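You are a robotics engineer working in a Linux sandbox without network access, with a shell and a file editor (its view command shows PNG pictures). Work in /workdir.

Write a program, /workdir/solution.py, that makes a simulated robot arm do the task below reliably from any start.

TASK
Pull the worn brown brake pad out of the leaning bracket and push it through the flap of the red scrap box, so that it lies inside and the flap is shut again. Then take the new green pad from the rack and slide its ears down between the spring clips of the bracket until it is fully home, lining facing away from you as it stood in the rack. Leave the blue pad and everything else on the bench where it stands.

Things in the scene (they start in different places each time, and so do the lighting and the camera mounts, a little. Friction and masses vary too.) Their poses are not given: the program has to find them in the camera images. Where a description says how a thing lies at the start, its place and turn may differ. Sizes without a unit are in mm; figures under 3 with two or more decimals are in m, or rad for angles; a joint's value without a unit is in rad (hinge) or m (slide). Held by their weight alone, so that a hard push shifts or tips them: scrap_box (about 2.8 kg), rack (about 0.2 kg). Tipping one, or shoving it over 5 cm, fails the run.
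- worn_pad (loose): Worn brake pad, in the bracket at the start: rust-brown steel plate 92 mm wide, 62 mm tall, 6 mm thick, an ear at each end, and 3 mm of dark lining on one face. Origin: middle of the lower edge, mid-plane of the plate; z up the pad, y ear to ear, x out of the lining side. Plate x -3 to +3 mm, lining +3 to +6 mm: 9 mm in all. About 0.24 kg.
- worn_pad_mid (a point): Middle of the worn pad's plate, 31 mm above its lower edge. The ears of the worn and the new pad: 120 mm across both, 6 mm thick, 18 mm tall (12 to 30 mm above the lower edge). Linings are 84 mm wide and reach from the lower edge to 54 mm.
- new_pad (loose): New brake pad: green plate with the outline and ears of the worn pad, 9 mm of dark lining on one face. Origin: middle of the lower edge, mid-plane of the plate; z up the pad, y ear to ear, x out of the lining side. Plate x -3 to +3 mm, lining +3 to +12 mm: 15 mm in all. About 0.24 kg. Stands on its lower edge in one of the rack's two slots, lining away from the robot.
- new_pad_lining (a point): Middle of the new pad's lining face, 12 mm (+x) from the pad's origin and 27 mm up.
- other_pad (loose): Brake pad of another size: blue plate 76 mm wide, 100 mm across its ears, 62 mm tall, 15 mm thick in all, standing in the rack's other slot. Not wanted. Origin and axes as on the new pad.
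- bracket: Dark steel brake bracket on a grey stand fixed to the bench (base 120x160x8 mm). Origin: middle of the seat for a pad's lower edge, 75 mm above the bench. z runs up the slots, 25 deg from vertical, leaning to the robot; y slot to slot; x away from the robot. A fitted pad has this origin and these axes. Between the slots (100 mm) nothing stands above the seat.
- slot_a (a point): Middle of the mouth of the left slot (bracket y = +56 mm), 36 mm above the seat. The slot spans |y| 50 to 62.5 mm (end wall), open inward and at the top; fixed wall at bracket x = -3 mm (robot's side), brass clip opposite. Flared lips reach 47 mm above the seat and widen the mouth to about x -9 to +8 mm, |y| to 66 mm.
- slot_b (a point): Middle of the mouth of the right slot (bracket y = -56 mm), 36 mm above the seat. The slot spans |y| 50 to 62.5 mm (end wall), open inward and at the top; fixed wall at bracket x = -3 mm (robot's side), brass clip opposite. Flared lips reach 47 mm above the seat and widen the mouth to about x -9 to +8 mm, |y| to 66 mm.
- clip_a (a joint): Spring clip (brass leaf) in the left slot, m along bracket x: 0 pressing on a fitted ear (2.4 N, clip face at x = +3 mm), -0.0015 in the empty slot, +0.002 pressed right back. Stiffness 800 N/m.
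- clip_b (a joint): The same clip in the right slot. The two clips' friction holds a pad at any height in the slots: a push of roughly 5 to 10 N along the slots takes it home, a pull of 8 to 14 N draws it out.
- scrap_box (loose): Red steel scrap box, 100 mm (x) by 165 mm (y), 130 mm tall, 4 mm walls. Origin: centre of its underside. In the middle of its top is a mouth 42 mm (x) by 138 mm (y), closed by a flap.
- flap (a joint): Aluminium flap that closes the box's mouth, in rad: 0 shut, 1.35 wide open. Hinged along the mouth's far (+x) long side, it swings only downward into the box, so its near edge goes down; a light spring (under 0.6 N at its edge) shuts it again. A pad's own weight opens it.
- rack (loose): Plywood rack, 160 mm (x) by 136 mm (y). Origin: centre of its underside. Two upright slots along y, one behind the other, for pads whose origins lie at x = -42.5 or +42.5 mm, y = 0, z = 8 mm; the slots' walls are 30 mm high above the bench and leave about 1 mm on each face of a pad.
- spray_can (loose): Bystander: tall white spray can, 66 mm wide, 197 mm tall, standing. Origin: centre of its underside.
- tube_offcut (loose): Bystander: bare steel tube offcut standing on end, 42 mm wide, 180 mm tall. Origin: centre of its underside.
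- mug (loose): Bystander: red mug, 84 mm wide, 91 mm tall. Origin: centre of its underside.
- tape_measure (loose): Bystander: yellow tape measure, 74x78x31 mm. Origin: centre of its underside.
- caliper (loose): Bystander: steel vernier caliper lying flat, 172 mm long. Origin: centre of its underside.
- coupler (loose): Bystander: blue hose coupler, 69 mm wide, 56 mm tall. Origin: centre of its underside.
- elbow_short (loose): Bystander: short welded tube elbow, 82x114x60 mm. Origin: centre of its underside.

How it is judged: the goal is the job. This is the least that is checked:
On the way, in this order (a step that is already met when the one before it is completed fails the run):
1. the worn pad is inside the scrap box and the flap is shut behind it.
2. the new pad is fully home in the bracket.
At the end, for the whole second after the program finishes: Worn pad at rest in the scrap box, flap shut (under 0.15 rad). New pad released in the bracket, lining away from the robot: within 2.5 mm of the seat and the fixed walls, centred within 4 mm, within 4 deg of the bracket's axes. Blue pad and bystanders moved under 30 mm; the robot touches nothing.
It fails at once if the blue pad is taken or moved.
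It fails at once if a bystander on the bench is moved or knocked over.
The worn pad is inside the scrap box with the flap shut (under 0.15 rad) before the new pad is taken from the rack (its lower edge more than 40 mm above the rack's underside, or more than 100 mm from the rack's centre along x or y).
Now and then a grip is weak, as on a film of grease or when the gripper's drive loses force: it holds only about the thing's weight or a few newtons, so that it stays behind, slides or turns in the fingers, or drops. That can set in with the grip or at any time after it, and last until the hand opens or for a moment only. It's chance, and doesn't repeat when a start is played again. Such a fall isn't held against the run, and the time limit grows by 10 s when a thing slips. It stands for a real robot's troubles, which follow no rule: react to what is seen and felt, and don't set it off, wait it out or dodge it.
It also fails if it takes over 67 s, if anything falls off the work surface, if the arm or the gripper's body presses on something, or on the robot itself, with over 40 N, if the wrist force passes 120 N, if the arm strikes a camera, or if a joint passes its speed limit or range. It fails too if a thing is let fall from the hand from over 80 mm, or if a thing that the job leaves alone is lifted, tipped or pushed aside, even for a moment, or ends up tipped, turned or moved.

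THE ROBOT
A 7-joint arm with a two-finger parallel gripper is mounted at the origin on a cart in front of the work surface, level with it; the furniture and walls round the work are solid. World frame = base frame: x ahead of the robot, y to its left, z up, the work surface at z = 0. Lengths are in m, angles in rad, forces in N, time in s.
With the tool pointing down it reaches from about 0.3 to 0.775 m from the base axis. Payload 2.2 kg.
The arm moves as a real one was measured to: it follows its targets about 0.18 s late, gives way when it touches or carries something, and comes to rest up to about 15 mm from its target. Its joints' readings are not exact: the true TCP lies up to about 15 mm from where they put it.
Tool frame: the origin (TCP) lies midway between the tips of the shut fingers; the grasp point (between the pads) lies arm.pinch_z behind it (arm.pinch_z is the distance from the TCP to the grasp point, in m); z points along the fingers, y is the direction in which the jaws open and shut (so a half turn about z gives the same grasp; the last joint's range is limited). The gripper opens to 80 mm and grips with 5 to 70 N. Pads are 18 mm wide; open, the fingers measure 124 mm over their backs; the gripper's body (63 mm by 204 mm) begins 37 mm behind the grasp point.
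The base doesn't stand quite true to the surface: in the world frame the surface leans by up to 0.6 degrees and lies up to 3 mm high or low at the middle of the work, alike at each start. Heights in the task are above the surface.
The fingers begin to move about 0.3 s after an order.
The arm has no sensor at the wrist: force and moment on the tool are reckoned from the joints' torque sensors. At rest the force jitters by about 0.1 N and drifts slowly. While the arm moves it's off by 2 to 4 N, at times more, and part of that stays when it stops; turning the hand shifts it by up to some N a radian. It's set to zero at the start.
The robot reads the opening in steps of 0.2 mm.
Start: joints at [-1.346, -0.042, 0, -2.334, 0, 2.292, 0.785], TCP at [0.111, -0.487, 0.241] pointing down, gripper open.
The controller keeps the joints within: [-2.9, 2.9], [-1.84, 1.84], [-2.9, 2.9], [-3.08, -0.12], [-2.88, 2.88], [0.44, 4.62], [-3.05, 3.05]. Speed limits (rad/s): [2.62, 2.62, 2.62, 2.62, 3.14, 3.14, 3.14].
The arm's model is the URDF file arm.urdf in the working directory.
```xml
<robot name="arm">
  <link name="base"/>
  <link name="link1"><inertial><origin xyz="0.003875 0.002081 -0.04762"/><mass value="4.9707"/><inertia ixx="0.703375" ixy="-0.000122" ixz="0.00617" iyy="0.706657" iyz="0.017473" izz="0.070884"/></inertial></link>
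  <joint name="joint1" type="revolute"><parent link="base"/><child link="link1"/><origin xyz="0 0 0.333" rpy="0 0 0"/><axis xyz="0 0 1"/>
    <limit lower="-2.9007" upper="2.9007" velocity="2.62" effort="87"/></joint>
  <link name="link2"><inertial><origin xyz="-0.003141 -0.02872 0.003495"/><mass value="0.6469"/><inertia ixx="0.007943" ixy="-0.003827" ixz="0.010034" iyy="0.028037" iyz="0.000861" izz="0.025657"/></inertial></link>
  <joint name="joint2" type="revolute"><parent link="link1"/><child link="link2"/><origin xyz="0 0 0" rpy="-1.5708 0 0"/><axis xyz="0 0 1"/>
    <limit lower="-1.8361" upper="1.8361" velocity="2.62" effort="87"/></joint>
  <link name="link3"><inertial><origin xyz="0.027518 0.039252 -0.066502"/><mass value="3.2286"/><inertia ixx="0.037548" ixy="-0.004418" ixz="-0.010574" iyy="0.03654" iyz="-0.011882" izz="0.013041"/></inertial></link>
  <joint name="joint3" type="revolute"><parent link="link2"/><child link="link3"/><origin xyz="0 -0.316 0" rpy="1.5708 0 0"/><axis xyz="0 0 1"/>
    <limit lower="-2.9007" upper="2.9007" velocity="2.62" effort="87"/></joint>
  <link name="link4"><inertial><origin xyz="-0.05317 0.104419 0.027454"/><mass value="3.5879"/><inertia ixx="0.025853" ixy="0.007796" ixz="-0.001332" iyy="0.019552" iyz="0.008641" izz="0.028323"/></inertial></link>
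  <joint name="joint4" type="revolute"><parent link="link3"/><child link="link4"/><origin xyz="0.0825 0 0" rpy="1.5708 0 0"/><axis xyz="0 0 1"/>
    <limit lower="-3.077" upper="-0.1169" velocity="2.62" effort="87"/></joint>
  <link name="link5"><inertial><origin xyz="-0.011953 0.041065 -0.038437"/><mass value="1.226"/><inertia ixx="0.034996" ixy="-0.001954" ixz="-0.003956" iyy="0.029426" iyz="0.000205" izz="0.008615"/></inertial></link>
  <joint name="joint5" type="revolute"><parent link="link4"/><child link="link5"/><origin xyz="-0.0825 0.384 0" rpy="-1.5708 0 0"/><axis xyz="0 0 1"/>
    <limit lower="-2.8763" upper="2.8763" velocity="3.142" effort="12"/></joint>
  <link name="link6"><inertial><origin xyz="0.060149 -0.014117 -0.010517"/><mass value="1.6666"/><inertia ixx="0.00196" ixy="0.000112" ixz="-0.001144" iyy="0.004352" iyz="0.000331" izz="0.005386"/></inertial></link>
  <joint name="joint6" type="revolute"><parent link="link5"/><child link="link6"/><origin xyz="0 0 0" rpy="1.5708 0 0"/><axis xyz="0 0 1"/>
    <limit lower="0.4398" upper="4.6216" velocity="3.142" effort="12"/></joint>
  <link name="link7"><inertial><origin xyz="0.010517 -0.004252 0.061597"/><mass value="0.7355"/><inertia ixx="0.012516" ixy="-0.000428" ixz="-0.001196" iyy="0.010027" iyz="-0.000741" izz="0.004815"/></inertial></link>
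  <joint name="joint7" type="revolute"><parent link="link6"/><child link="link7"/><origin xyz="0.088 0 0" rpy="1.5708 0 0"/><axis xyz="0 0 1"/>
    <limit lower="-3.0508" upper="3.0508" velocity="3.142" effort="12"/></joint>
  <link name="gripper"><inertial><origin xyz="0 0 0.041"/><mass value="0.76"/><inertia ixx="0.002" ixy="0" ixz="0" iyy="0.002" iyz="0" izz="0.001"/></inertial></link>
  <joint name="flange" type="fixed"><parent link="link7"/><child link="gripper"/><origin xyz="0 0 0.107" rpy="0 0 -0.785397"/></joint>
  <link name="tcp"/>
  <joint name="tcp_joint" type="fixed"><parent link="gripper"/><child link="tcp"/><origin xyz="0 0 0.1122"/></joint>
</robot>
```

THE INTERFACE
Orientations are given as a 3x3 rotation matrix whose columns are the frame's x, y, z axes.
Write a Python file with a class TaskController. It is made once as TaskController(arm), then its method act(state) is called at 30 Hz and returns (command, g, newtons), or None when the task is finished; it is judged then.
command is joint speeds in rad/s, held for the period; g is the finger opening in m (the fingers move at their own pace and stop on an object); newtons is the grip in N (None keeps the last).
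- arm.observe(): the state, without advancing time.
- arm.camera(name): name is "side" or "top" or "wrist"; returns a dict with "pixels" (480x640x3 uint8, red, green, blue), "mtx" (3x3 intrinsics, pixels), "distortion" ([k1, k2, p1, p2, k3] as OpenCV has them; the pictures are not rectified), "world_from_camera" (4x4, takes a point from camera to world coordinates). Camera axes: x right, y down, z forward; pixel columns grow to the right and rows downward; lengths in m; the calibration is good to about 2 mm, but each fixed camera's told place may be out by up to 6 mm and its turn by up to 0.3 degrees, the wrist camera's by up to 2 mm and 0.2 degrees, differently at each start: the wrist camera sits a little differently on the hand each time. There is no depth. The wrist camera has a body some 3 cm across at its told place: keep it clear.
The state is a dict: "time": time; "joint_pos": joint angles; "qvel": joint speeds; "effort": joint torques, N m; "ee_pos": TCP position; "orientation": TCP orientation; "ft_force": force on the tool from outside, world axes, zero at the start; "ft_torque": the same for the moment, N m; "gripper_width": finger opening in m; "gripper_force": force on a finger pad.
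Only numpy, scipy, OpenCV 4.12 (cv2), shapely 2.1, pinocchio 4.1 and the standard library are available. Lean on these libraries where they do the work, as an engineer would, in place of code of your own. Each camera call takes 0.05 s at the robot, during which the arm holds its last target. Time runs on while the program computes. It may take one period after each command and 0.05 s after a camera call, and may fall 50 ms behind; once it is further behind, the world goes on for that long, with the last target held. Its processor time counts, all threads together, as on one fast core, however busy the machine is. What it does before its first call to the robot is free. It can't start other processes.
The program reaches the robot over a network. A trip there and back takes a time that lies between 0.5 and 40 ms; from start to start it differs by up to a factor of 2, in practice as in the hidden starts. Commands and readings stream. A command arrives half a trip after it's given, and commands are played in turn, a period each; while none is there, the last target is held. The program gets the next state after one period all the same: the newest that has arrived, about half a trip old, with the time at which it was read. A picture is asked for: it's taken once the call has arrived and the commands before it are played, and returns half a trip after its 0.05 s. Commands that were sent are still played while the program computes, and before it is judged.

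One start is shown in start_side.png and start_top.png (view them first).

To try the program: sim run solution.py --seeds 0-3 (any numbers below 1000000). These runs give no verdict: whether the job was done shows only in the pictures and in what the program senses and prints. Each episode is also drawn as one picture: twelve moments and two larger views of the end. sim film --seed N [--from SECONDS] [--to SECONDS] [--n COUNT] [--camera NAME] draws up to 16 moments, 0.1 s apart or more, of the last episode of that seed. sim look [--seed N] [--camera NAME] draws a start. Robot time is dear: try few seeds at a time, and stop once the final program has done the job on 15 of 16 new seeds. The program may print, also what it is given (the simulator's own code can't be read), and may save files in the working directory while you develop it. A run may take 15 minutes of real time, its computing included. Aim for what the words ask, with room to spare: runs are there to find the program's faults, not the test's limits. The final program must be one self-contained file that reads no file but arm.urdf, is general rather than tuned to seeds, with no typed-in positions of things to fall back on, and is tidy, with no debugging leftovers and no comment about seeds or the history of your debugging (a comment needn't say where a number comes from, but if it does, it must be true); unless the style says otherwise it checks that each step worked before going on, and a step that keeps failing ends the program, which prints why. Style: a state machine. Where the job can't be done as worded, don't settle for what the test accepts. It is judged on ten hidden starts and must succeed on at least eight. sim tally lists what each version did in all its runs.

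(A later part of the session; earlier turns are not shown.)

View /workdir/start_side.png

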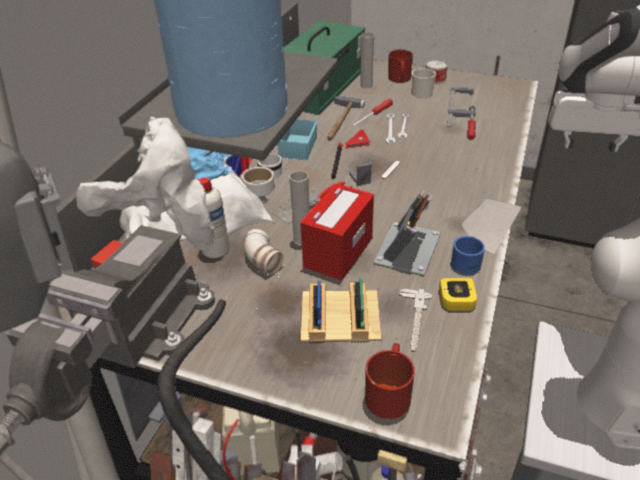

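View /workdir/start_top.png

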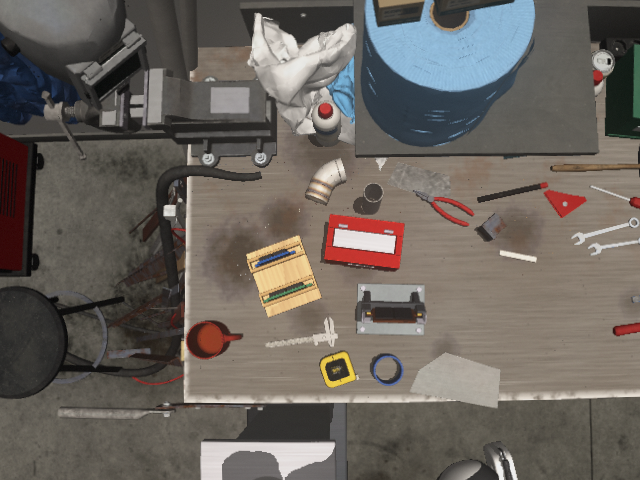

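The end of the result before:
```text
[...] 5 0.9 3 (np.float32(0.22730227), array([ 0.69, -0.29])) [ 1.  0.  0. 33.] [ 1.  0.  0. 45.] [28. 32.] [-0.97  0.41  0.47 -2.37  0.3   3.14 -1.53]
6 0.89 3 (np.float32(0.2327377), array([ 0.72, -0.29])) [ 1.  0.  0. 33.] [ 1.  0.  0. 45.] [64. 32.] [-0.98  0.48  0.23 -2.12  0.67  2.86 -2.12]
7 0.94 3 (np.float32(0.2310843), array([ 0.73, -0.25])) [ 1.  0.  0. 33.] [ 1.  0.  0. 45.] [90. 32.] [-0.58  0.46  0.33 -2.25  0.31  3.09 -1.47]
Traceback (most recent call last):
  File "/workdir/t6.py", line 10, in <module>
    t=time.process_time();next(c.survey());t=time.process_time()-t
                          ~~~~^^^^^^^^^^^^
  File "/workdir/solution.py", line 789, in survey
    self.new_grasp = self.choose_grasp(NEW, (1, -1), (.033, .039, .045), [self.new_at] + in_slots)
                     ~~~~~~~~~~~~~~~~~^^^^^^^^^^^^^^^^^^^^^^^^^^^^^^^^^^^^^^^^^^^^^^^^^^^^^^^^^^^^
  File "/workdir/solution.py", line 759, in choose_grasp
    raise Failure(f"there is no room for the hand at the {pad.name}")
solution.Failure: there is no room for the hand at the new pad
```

```bash
cd /workdir; python3 - <<'E'
s=open('solution.py').read()
s=s.replace("""    score = (np.clip(rim - inside, -.15, .15) + np.clip(rim - outside, -.15, .1)).mean(1)
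""","""    score = (np.clip(rim - inside, -.15, .15) + np.clip(rim - outside, -.15, .1)).mean(1)
    score -= sample(reddish(view.rgb), view.project(np.insert(centres[:, None], 2, height, axis=2)))[:, 0]     # the can's cap
""")
open('solution.py','w').write(s)
E
cat > t7.py <<'E'
from solution import *
import pickle,time
np.set_printoptions(precision=2,suppress=True,linewidth=160)
L=[]
for s in range(24):
    top=View(pickle.load(open(f'd/start_{s}.pkl','rb'))['top'])
    L.append((find_box(top), find_bracket(top), find_new_pad(top),find_bystanders(top)));print(s,find_tube(top))
pickle.dump(L,open('d/lay.pkl','wb'))
c=TaskController(None)
for s in(8,20,22):
  c.box,c.bracket,c.new_at,c.cylinders=L[s];print(s,apply(inv(c.new_at),[*c.cylinders[0][0],0])*1e3)
  for cost,g in sorted(grasp_options((1,-1),(.033,.045)),key=lambda a:a[1]):
    G=g.on(NEW);print(np.array(g)*[1,57.3,1e3,1e3],(1e3*np.array([clearance(G,[],PLATE)]+[clearance(T@G,c.cylinders,c.solids()) for T in(c.new_at,c.bracket)])).round(),c.kin.solve(c.new_at@G),c.kin.solve(c.bracket@G))
E
python3 t7.py
```

```text
0 (np.float32(0.24832843), array([ 0.68, -0.24]))
1 (np.float32(0.22454612), array([ 0.74, -0.26]))
2 (np.float32(0.23002255), array([ 0.72, -0.28]))
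3 (np.float32(0.22603083), array([ 0.7 , -0.31]))
4 (np.float32(0.21391152), array([ 0.7, -0.3]))
5 (np.float32(0.22730227), array([ 0.69, -0.29]))
6 (np.float32(0.2327377), array([ 0.72, -0.29]))
7 (np.float32(0.2310843), array([ 0.73, -0.25]))
8 (np.float32(0.2237065), array([ 0.72, -0.26]))
9 (np.float32(0.22751677), array([ 0.73, -0.29]))
10 (np.float32(0.2424585), array([ 0.67, -0.29]))
11 (np.float32(0.23093046), array([ 0.68, -0.29]))
12 (np.float32(0.20790888), array([ 0.74, -0.26]))
13 (np.float32(0.24293537), array([ 0.71, -0.28]))
14 (np.float32(0.22853307), array([ 0.68, -0.31]))
15 (np.float32(0.2120064), array([ 0.71, -0.27]))
16 (np.float32(0.22285421), array([ 0.71, -0.29]))
17 (np.float32(0.23408908), array([ 0.7 , -0.27]))
18 (np.float32(0.23210543), array([ 0.7 , -0.26]))
19 (np.float32(0.22209805), array([ 0.71, -0.28]))
20 (np.float32(0.24193656), array([ 0.69, -0.27]))
21 (np.float32(0.20769046), array([ 0.72, -0.27]))
22 (np.float32(0.23795946), array([ 0.7 , -0.29]))
23 (np.float32(0.19703187), array([ 0.81, -0.17]))
8 [ 90.67 -33.22  -8.  ]
[-1.  0.  0. 33.] [ 17. -16.  32.] [-0.35  0.76 -0.   -1.7  -0.    2.46  1.92] [-0.48  0.37  0.37 -2.44  0.01  3.21  2.03]
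[-1.  0.  0. 45.] [ 29. -16.  44.] [-0.35  0.74 -0.   -1.7  -0.    2.44  1.92] [-0.5   0.33  0.41 -2.46  0.1   3.19  1.96]
[-1.  0. 12. 33.] [17. -7. 32.] [-0.34  0.75 -0.   -1.72 -0.    2.47  1.94] [-0.44  0.37  0.35 -2.45 -0.01  3.21  2.07]
[-1.  0. 12. 45.] [29. -7. 44.] [-0.34  0.72 -0.   -1.73 -0.    2.45  1.94] [-0.46  0.33  0.38 -2.47  0.07  3.2   2.01]
[-1. 15. 10. 33.] [10.  4. 22.] [-0.19  0.73 -0.12 -1.79 -0.31  2.59  2.26] [ 0.57  0.43 -0.53 -2.46  0.28  3.28  2.1 ]
[-1. 15. 10. 45.] [21.  4. 34.] [-0.2   0.7  -0.12 -1.8  -0.32  2.57  2.25] [ 0.63  0.4  -0.59 -2.48  0.27  3.26  2.11]
[-1. 25. 14. 33.] [ 8. 17. 14.] [-0.09  0.74 -0.21 -1.82 -0.56  2.61  2.52] None
[-1. 25. 14. 45.] [17. 17. 26.] [-0.1   0.71 -0.2  -1.83 -0.57  2.59  2.51] None
[-1. 25. 20. 33.] [ 9. 16. 14.] [-0.08  0.73 -0.21 -1.82 -0.57  2.61  2.53] None
[-1. 25. 20. 45.] [20. 23. 26.] [-0.09  0.7  -0.2  -1.83 -0.57  2.59  2.53] None
[-1. 35. 20. 33.] [ 9. -3.  6.] [-0.01  0.75 -0.26 -1.82 -0.82  2.56  2.79] None
[-1. 35. 20. 45.] [18.  5. 18.] [-0.02  0.72 -0.24 -1.83 -0.82  2.54  2.78] None
[-1. 42. 22. 33.] [  9. -12.   4.] [ 0.03  0.77 -0.27 -1.8  -0.98  2.49  2.95] None
[-1. 42. 22. 45.] [18. -6. 12.] [ 0.02  0.74 -0.25 -1.82 -0.98  2.47  2.94] None
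[ 1.  0.  0. 33.] [ 17. -16.  32.] [-0.35  0.76 -0.   -1.7  -0.    2.46 -1.22] [-0.48  0.37  0.37 -2.44  0.01  3.21 -1.11]
[ 1.  0.  0. 45.] [ 29. -16.  44.] [-0.35  0.74 -0.   -1.7  -0.    2.44 -1.22] [-0.5   0.33  0.41 -2.46  0.1   3.19 -1.19]
[ 1.  0. 12. 33.] [ 17. -17.  32.] [-0.37  0.77 -0.   -1.67 -0.    2.44 -1.23] [-0.52  0.38  0.39 -2.43  0.04  3.2  -1.16]
[ 1.  0. 12. 45.] [ 29. -17.  44.] [-0.37  0.75 -0.   -1.68 -0.    2.43 -1.23] [-0.53  0.34  0.42 -2.45  0.14  3.18 -1.25]
[ 1. 15. 10. 33.] [ 10. -16.  22.] [-0.48  0.84  0.07 -1.53  0.22  2.23 -1.44] [-0.26  0.35  0.16 -2.27  1.08  2.79 -2.12]
[ 1. 15. 10. 45.] [ 21. -16.  34.] [-0.48  0.81  0.07 -1.54  0.22  2.21 -1.44] [-0.25  0.31  0.14 -2.3   1.07  2.77 -2.1 ]
[ 1. 25. 14. 33.] [  8. -17.  14.] [-0.54  0.91  0.1  -1.4   0.33  2.05 -1.53] [-0.33  0.38  0.14 -2.21  1.07  2.55 -2.17]
[ 1. 25. 14. 45.] [ 17. -17.  26.] [-0.54  0.89  0.09 -1.4   0.33  2.03 -1.52] [-0.32  0.34  0.12 -2.23  1.06  2.54 -2.16]
[ 1. 25. 20. 33.] [  9. -16.  14.] [-0.55  0.92  0.1  -1.38  0.33  2.04 -1.53] [-0.34  0.38  0.14 -2.2   1.06  2.55 -2.17]
[ 1. 25. 20. 45.] [ 20. -16.  26.] [-0.55  0.9   0.09 -1.38  0.33  2.02 -1.52] [-0.33  0.35  0.13 -2.23  1.05  2.53 -2.16]
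[ 1. 35. 20. 33.] [  9. -17.   6.] [-0.6   1.02  0.12 -1.22  0.41  1.85 -1.57] [-0.41  0.44  0.14 -2.13  1.03  2.33 -2.2 ]
[ 1. 35. 20. 45.] [ 18. -17.  18.] [-0.6   1.    0.12 -1.23  0.41  1.84 -1.57] [-0.41  0.4   0.13 -2.15  1.03  2.32 -2.19]
[ 1. 42. 22. 33.] [  9. -15.   4.] [-0.63  1.12  0.13 -1.07  0.46  1.7  -1.58] [-0.46  0.49  0.14 -2.06  1.01  2.18 -2.21]
[ 1. 42. 22. 45.] [ 18. -15.  12.] [-0.63  1.09  0.13 -1.08  0.46  1.69 -1.58] [-0.46  0.46  0.13 -2.08  1.01  2.17 -2.2 ]
20 [103.6   16.72  -8.  ]
[-1.  0.  0. 33.] [ 17. -16.  14.] [-0.44  0.71 -0.   -1.79 -0.    2.5   1.94] [ 0.28  0.37 -0.15 -2.42 -0.    3.21  2.49]
[-1.  0.  0. 45.] [ 29. -16.  25.] [-0.44  0.68 -0.   -1.8  -0.    2.48  1.94] [ 0.29  0.33 -0.16 -2.44 -0.03  3.2   2.51]
[-1.  0. 12. 33.] [ 17. -15.  14.] [-0.43  0.7  -0.   -1.81 -0.    2.51  1.96] [ 0.33  0.37 -0.18 -2.41 -0.01  3.21  2.52]
[-1.  0. 12. 45.] [ 29. -15.  25.] [-0.43  0.67 -0.   -1.82 -0.    2.49  1.96] [ 0.34  0.33 -0.19 -2.43 -0.05  3.19  2.55]
[-1. 15. 10. 33.] [ 10. -18.   8.] [-0.27  0.69 -0.13 -1.88 -0.33  2.63  2.3 ] None
[-1. 15. 10. 45.] [ 21. -18.  17.] [-0.28  0.66 -0.13 -1.89 -0.34  2.61  2.29] None
[-1. 25. 14. 33.] [  8. -17.   7.] [-0.17  0.69 -0.22 -1.89 -0.6   2.63  2.57] None
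[-1. 25. 14. 45.] [ 17. -17.  14.] [-0.18  0.66 -0.2  -1.9  -0.6   2.61  2.57] None
[-1. 25. 20. 33.] [  9. -18.   9.] [-0.16  0.69 -0.22 -1.9  -0.6   2.63  2.59] None
[-1. 25. 20. 45.] [ 20. -18.  16.] [-0.17  0.66 -0.2  -1.91 -0.61  2.61  2.58] None
[-1. 35. 20. 33.] [  9. -16.   6.] [-0.09  0.71 -0.25 -1.89 -0.86  2.56  2.85] None
[-1. 35. 20. 45.] [ 18. -16.  14.] [-0.11  0.68 -0.24 -1.9  -0.87  2.55  2.84] None
[-1. 42. 22. 33.] [ 9. -8.  4.] None None
[-1. 42. 22. 45.] [18. -8. 12.] None None
[ 1.  0.  0. 33.] [ 17. -16.  14.] [-0.44  0.71 -0.   -1.79 -0.    2.5  -1.2 ] [ 0.28  0.37 -0.15 -2.42 -0.    3.21 -0.66]
[ 1.  0.  0. 45.] [ 29. -16.  25.] [-0.44  0.68 -0.   -1.8  -0.    2.48 -1.2 ] [ 0.29  0.33 -0.16 -2.44 -0.03  3.2  -0.63]
[ 1.  0. 12. 33.] [ 17. -17.  14.] [-0.46  0.72 -0.   -1.77 -0.    2.49 -1.22] [ 0.22  0.37 -0.12 -2.42 -0.    3.22 -0.69]
[ 1.  0. 12. 45.] [ 29. -17.  25.] [-0.46  0.7  -0.   -1.78 -0.    2.47 -1.22] [ 0.23  0.33 -0.13 -2.44 -0.02  3.2  -0.67]
[ 1. 15. 10. 33.] [ 10. -12.  18.] [-0.57  0.78  0.07 -1.64  0.24  2.28 -1.44] [-0.03  0.37  0.21 -2.28  1.26  3.   -1.95]
[ 1. 15. 10. 45.] [ 21. -12.  27.] [-0.57  0.75  0.07 -1.65  0.24  2.27 -1.44] [-0.01  0.33  0.18 -2.3   1.24  2.99 -1.91]
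[ 1. 25. 14. 33.] [ 8.  1. 14.] [-0.64  0.85  0.1  -1.52  0.35  2.11 -1.54] [-0.05  0.36  0.14 -2.25  1.36  2.76 -2.11]
[ 1. 25. 14. 45.] [17.  1. 26.] [-0.64  0.82  0.1  -1.53  0.35  2.09 -1.54] [-0.04  0.32  0.12 -2.28  1.35  2.75 -2.08]
[ 1. 25. 20. 33.] [ 9.  2. 14.] [-0.64  0.86  0.1  -1.5   0.34  2.1  -1.54] [-0.06  0.36  0.14 -2.25  1.35  2.76 -2.11]
[ 1. 25. 20. 45.] [20.  6. 26.] [-0.64  0.83  0.1  -1.51  0.34  2.08 -1.54] [-0.05  0.32  0.12 -2.28  1.34  2.75 -2.08]
[ 1. 35. 20. 33.] [  9. -10.   6.] [-0.7   0.94  0.12 -1.37  0.43  1.91 -1.6 ] [-0.14  0.38  0.13 -2.22  1.36  2.54 -2.18]
[ 1. 35. 20. 45.] [18. -6. 18.] [-0.7   0.92  0.12 -1.38  0.43  1.9  -1.59] [-0.13  0.35  0.12 -2.25  1.35  2.53 -2.16]
[ 1. 42. 22. 33.] [  9. -14.   4.] [-0.73  1.02  0.13 -1.25  0.48  1.78 -1.62] [-0.21  0.42  0.13 -2.19  1.34  2.39 -2.21]
[ 1. 42. 22. 45.] [ 18. -14.  12.] [-0.73  1.    0.13 -1.26  0.48  1.77 -1.61] [-0.2   0.38  0.12 -2.22  1.33  2.38 -2.19]
22 [108.59  41.01  -8.  ]
[-1.  0.  0. 33.] [ 17. -11.  32.] [-0.39  0.69 -0.   -1.84 -0.    2.52  2.72] [-0.96  0.49  0.2  -2.06  0.67  2.75  0.88]
[-1.  0.  0. 45.] [ 29. -11.  44.] [-0.39  0.66 -0.   -1.84 -0.    2.5   2.72] [-0.95  0.46  0.18 -2.07  0.68  2.73  0.87]
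[-1.  0. 12. 33.] [ 17. -18.  32.] [-0.37  0.7  -0.   -1.82 -0.    2.51  2.74] [-0.95  0.48  0.2  -2.09  0.7   2.77  0.87]
[-1.  0. 12. 45.] [ 29. -18.  44.] [-0.37  0.67 -0.   -1.82 -0.    2.5   2.74] [-0.94  0.44  0.18 -2.11  0.7   2.75  0.86]
[-1. 15. 10. 33.] [ 10. -19.  22.] None [-1.12  0.5   0.36 -2.25  0.02  3.2   1.47]
[-1. 15. 10. 45.] [ 21. -19.  34.] None [-1.14  0.47  0.38 -2.27  0.07  3.19  1.43]
[-1. 25. 14. 33.] [  8. -19.  14.] None [-0.71  0.5  -0.02 -2.31  0.03  3.41  1.62]
[-1. 25. 14. 45.] [ 17. -18.  26.] None [-0.72  0.46 -0.02 -2.33  0.02  3.39  1.62]
[-1. 25. 20. 33.] [  9. -18.  14.] None [-0.69  0.49 -0.03 -2.32  0.04  3.42  1.62]
[-1. 25. 20. 45.] [ 20. -18.  26.] None [-0.7   0.45 -0.02 -2.34  0.03  3.4   1.62]
[-1. 35. 20. 33.] [  9. -19.   6.] None [-0.47  0.56 -0.14 -2.32  0.43  3.6   1.41]
[-1. 35. 20. 45.] [ 18. -19.  18.] None [-0.47  0.52 -0.14 -2.34  0.43  3.59  1.39]
[-1. 42. 22. 33.] [  9. -17.   4.] None [-0.41  0.62 -0.12 -2.29  0.63  3.73  1.28]
[-1. 42. 22. 45.] [ 18. -17.  12.] None [-0.42  0.58 -0.12 -2.31  0.64  3.73  1.27]
[ 1.  0.  0. 33.] [ 17. -11.  32.] [-0.39  0.69 -0.   -1.84 -0.    2.52 -0.42] [-0.96  0.49  0.2  -2.06  0.67  2.75 -2.27]
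[ 1.  0.  0. 45.] [ 29. -11.  44.] [-0.39  0.66 -0.   -1.84 -0.    2.5  -0.42] [-0.95  0.46  0.18 -2.07  0.68  2.73 -2.27]
[ 1.  0. 12. 33.] [17.  1. 32.] [-0.41  0.68 -0.   -1.86 -0.    2.53 -0.44] [-0.98  0.51  0.2  -2.03  0.65  2.74 -2.26]
[ 1.  0. 12. 45.] [29.  1. 44.] [-0.41  0.65 -0.   -1.86 -0.    2.51 -0.44] [-0.97  0.48  0.18 -2.04  0.65  2.72 -2.26]
[ 1. 15. 10. 33.] [10. 12. 22.] [-0.57  0.67  0.13 -1.91  0.34  2.62 -0.79] [-0.99  0.58  0.14 -1.85  0.62  2.35 -2.26]
[ 1. 15. 10. 45.] [21. 12. 34.] [-0.56  0.64  0.13 -1.91  0.35  2.6  -0.78] [-1.    0.55  0.13 -1.87  0.62  2.34 -2.26]
[ 1. 25. 14. 33.] [ 8. 25. 14.] [-0.67  0.68  0.21 -1.91  0.61  2.61 -1.06] [-1.02  0.68  0.13 -1.68  0.59  2.1  -2.25]
[ 1. 25. 14. 45.] [17. 25. 26.] [-0.66  0.65  0.2  -1.92  0.61  2.59 -1.05] [-1.03  0.65  0.13 -1.7   0.59  2.08 -2.25]
[ 1. 25. 20. 33.] [ 9. 31. 14.] [-0.68  0.67  0.21 -1.92  0.61  2.61 -1.07] [-1.03  0.69  0.13 -1.66  0.58  2.09 -2.24]
[ 1. 25. 20. 45.] [20. 31. 26.] [-0.67  0.65  0.2  -1.93  0.61  2.59 -1.06] [-1.03  0.66  0.13 -1.67  0.58  2.07 -2.24]
[ 1. 35. 20. 33.] [ 9. 23.  6.] [-0.74  0.69  0.24 -1.9   0.85  2.53 -1.32] [-1.05  0.81  0.13 -1.47  0.57  1.84 -2.22]
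[ 1. 35. 20. 45.] [18. 29. 18.] [-0.73  0.67  0.23 -1.91  0.85  2.51 -1.3 ] [-1.06  0.78  0.13 -1.48  0.57  1.83 -2.22]
[ 1. 42. 22. 33.] [9. 3. 4.] [-0.78  0.71  0.24 -1.88  0.99  2.45 -1.46] [-1.07  0.91  0.13 -1.29  0.56  1.66 -2.2 ]
[ 1. 42. 22. 45.] [18. 10. 12.] [-0.77  0.69  0.23 -1.9   0.99  2.43 -1.45] [-1.07  0.89  0.13 -1.31  0.56  1.65 -2.2 ]
```

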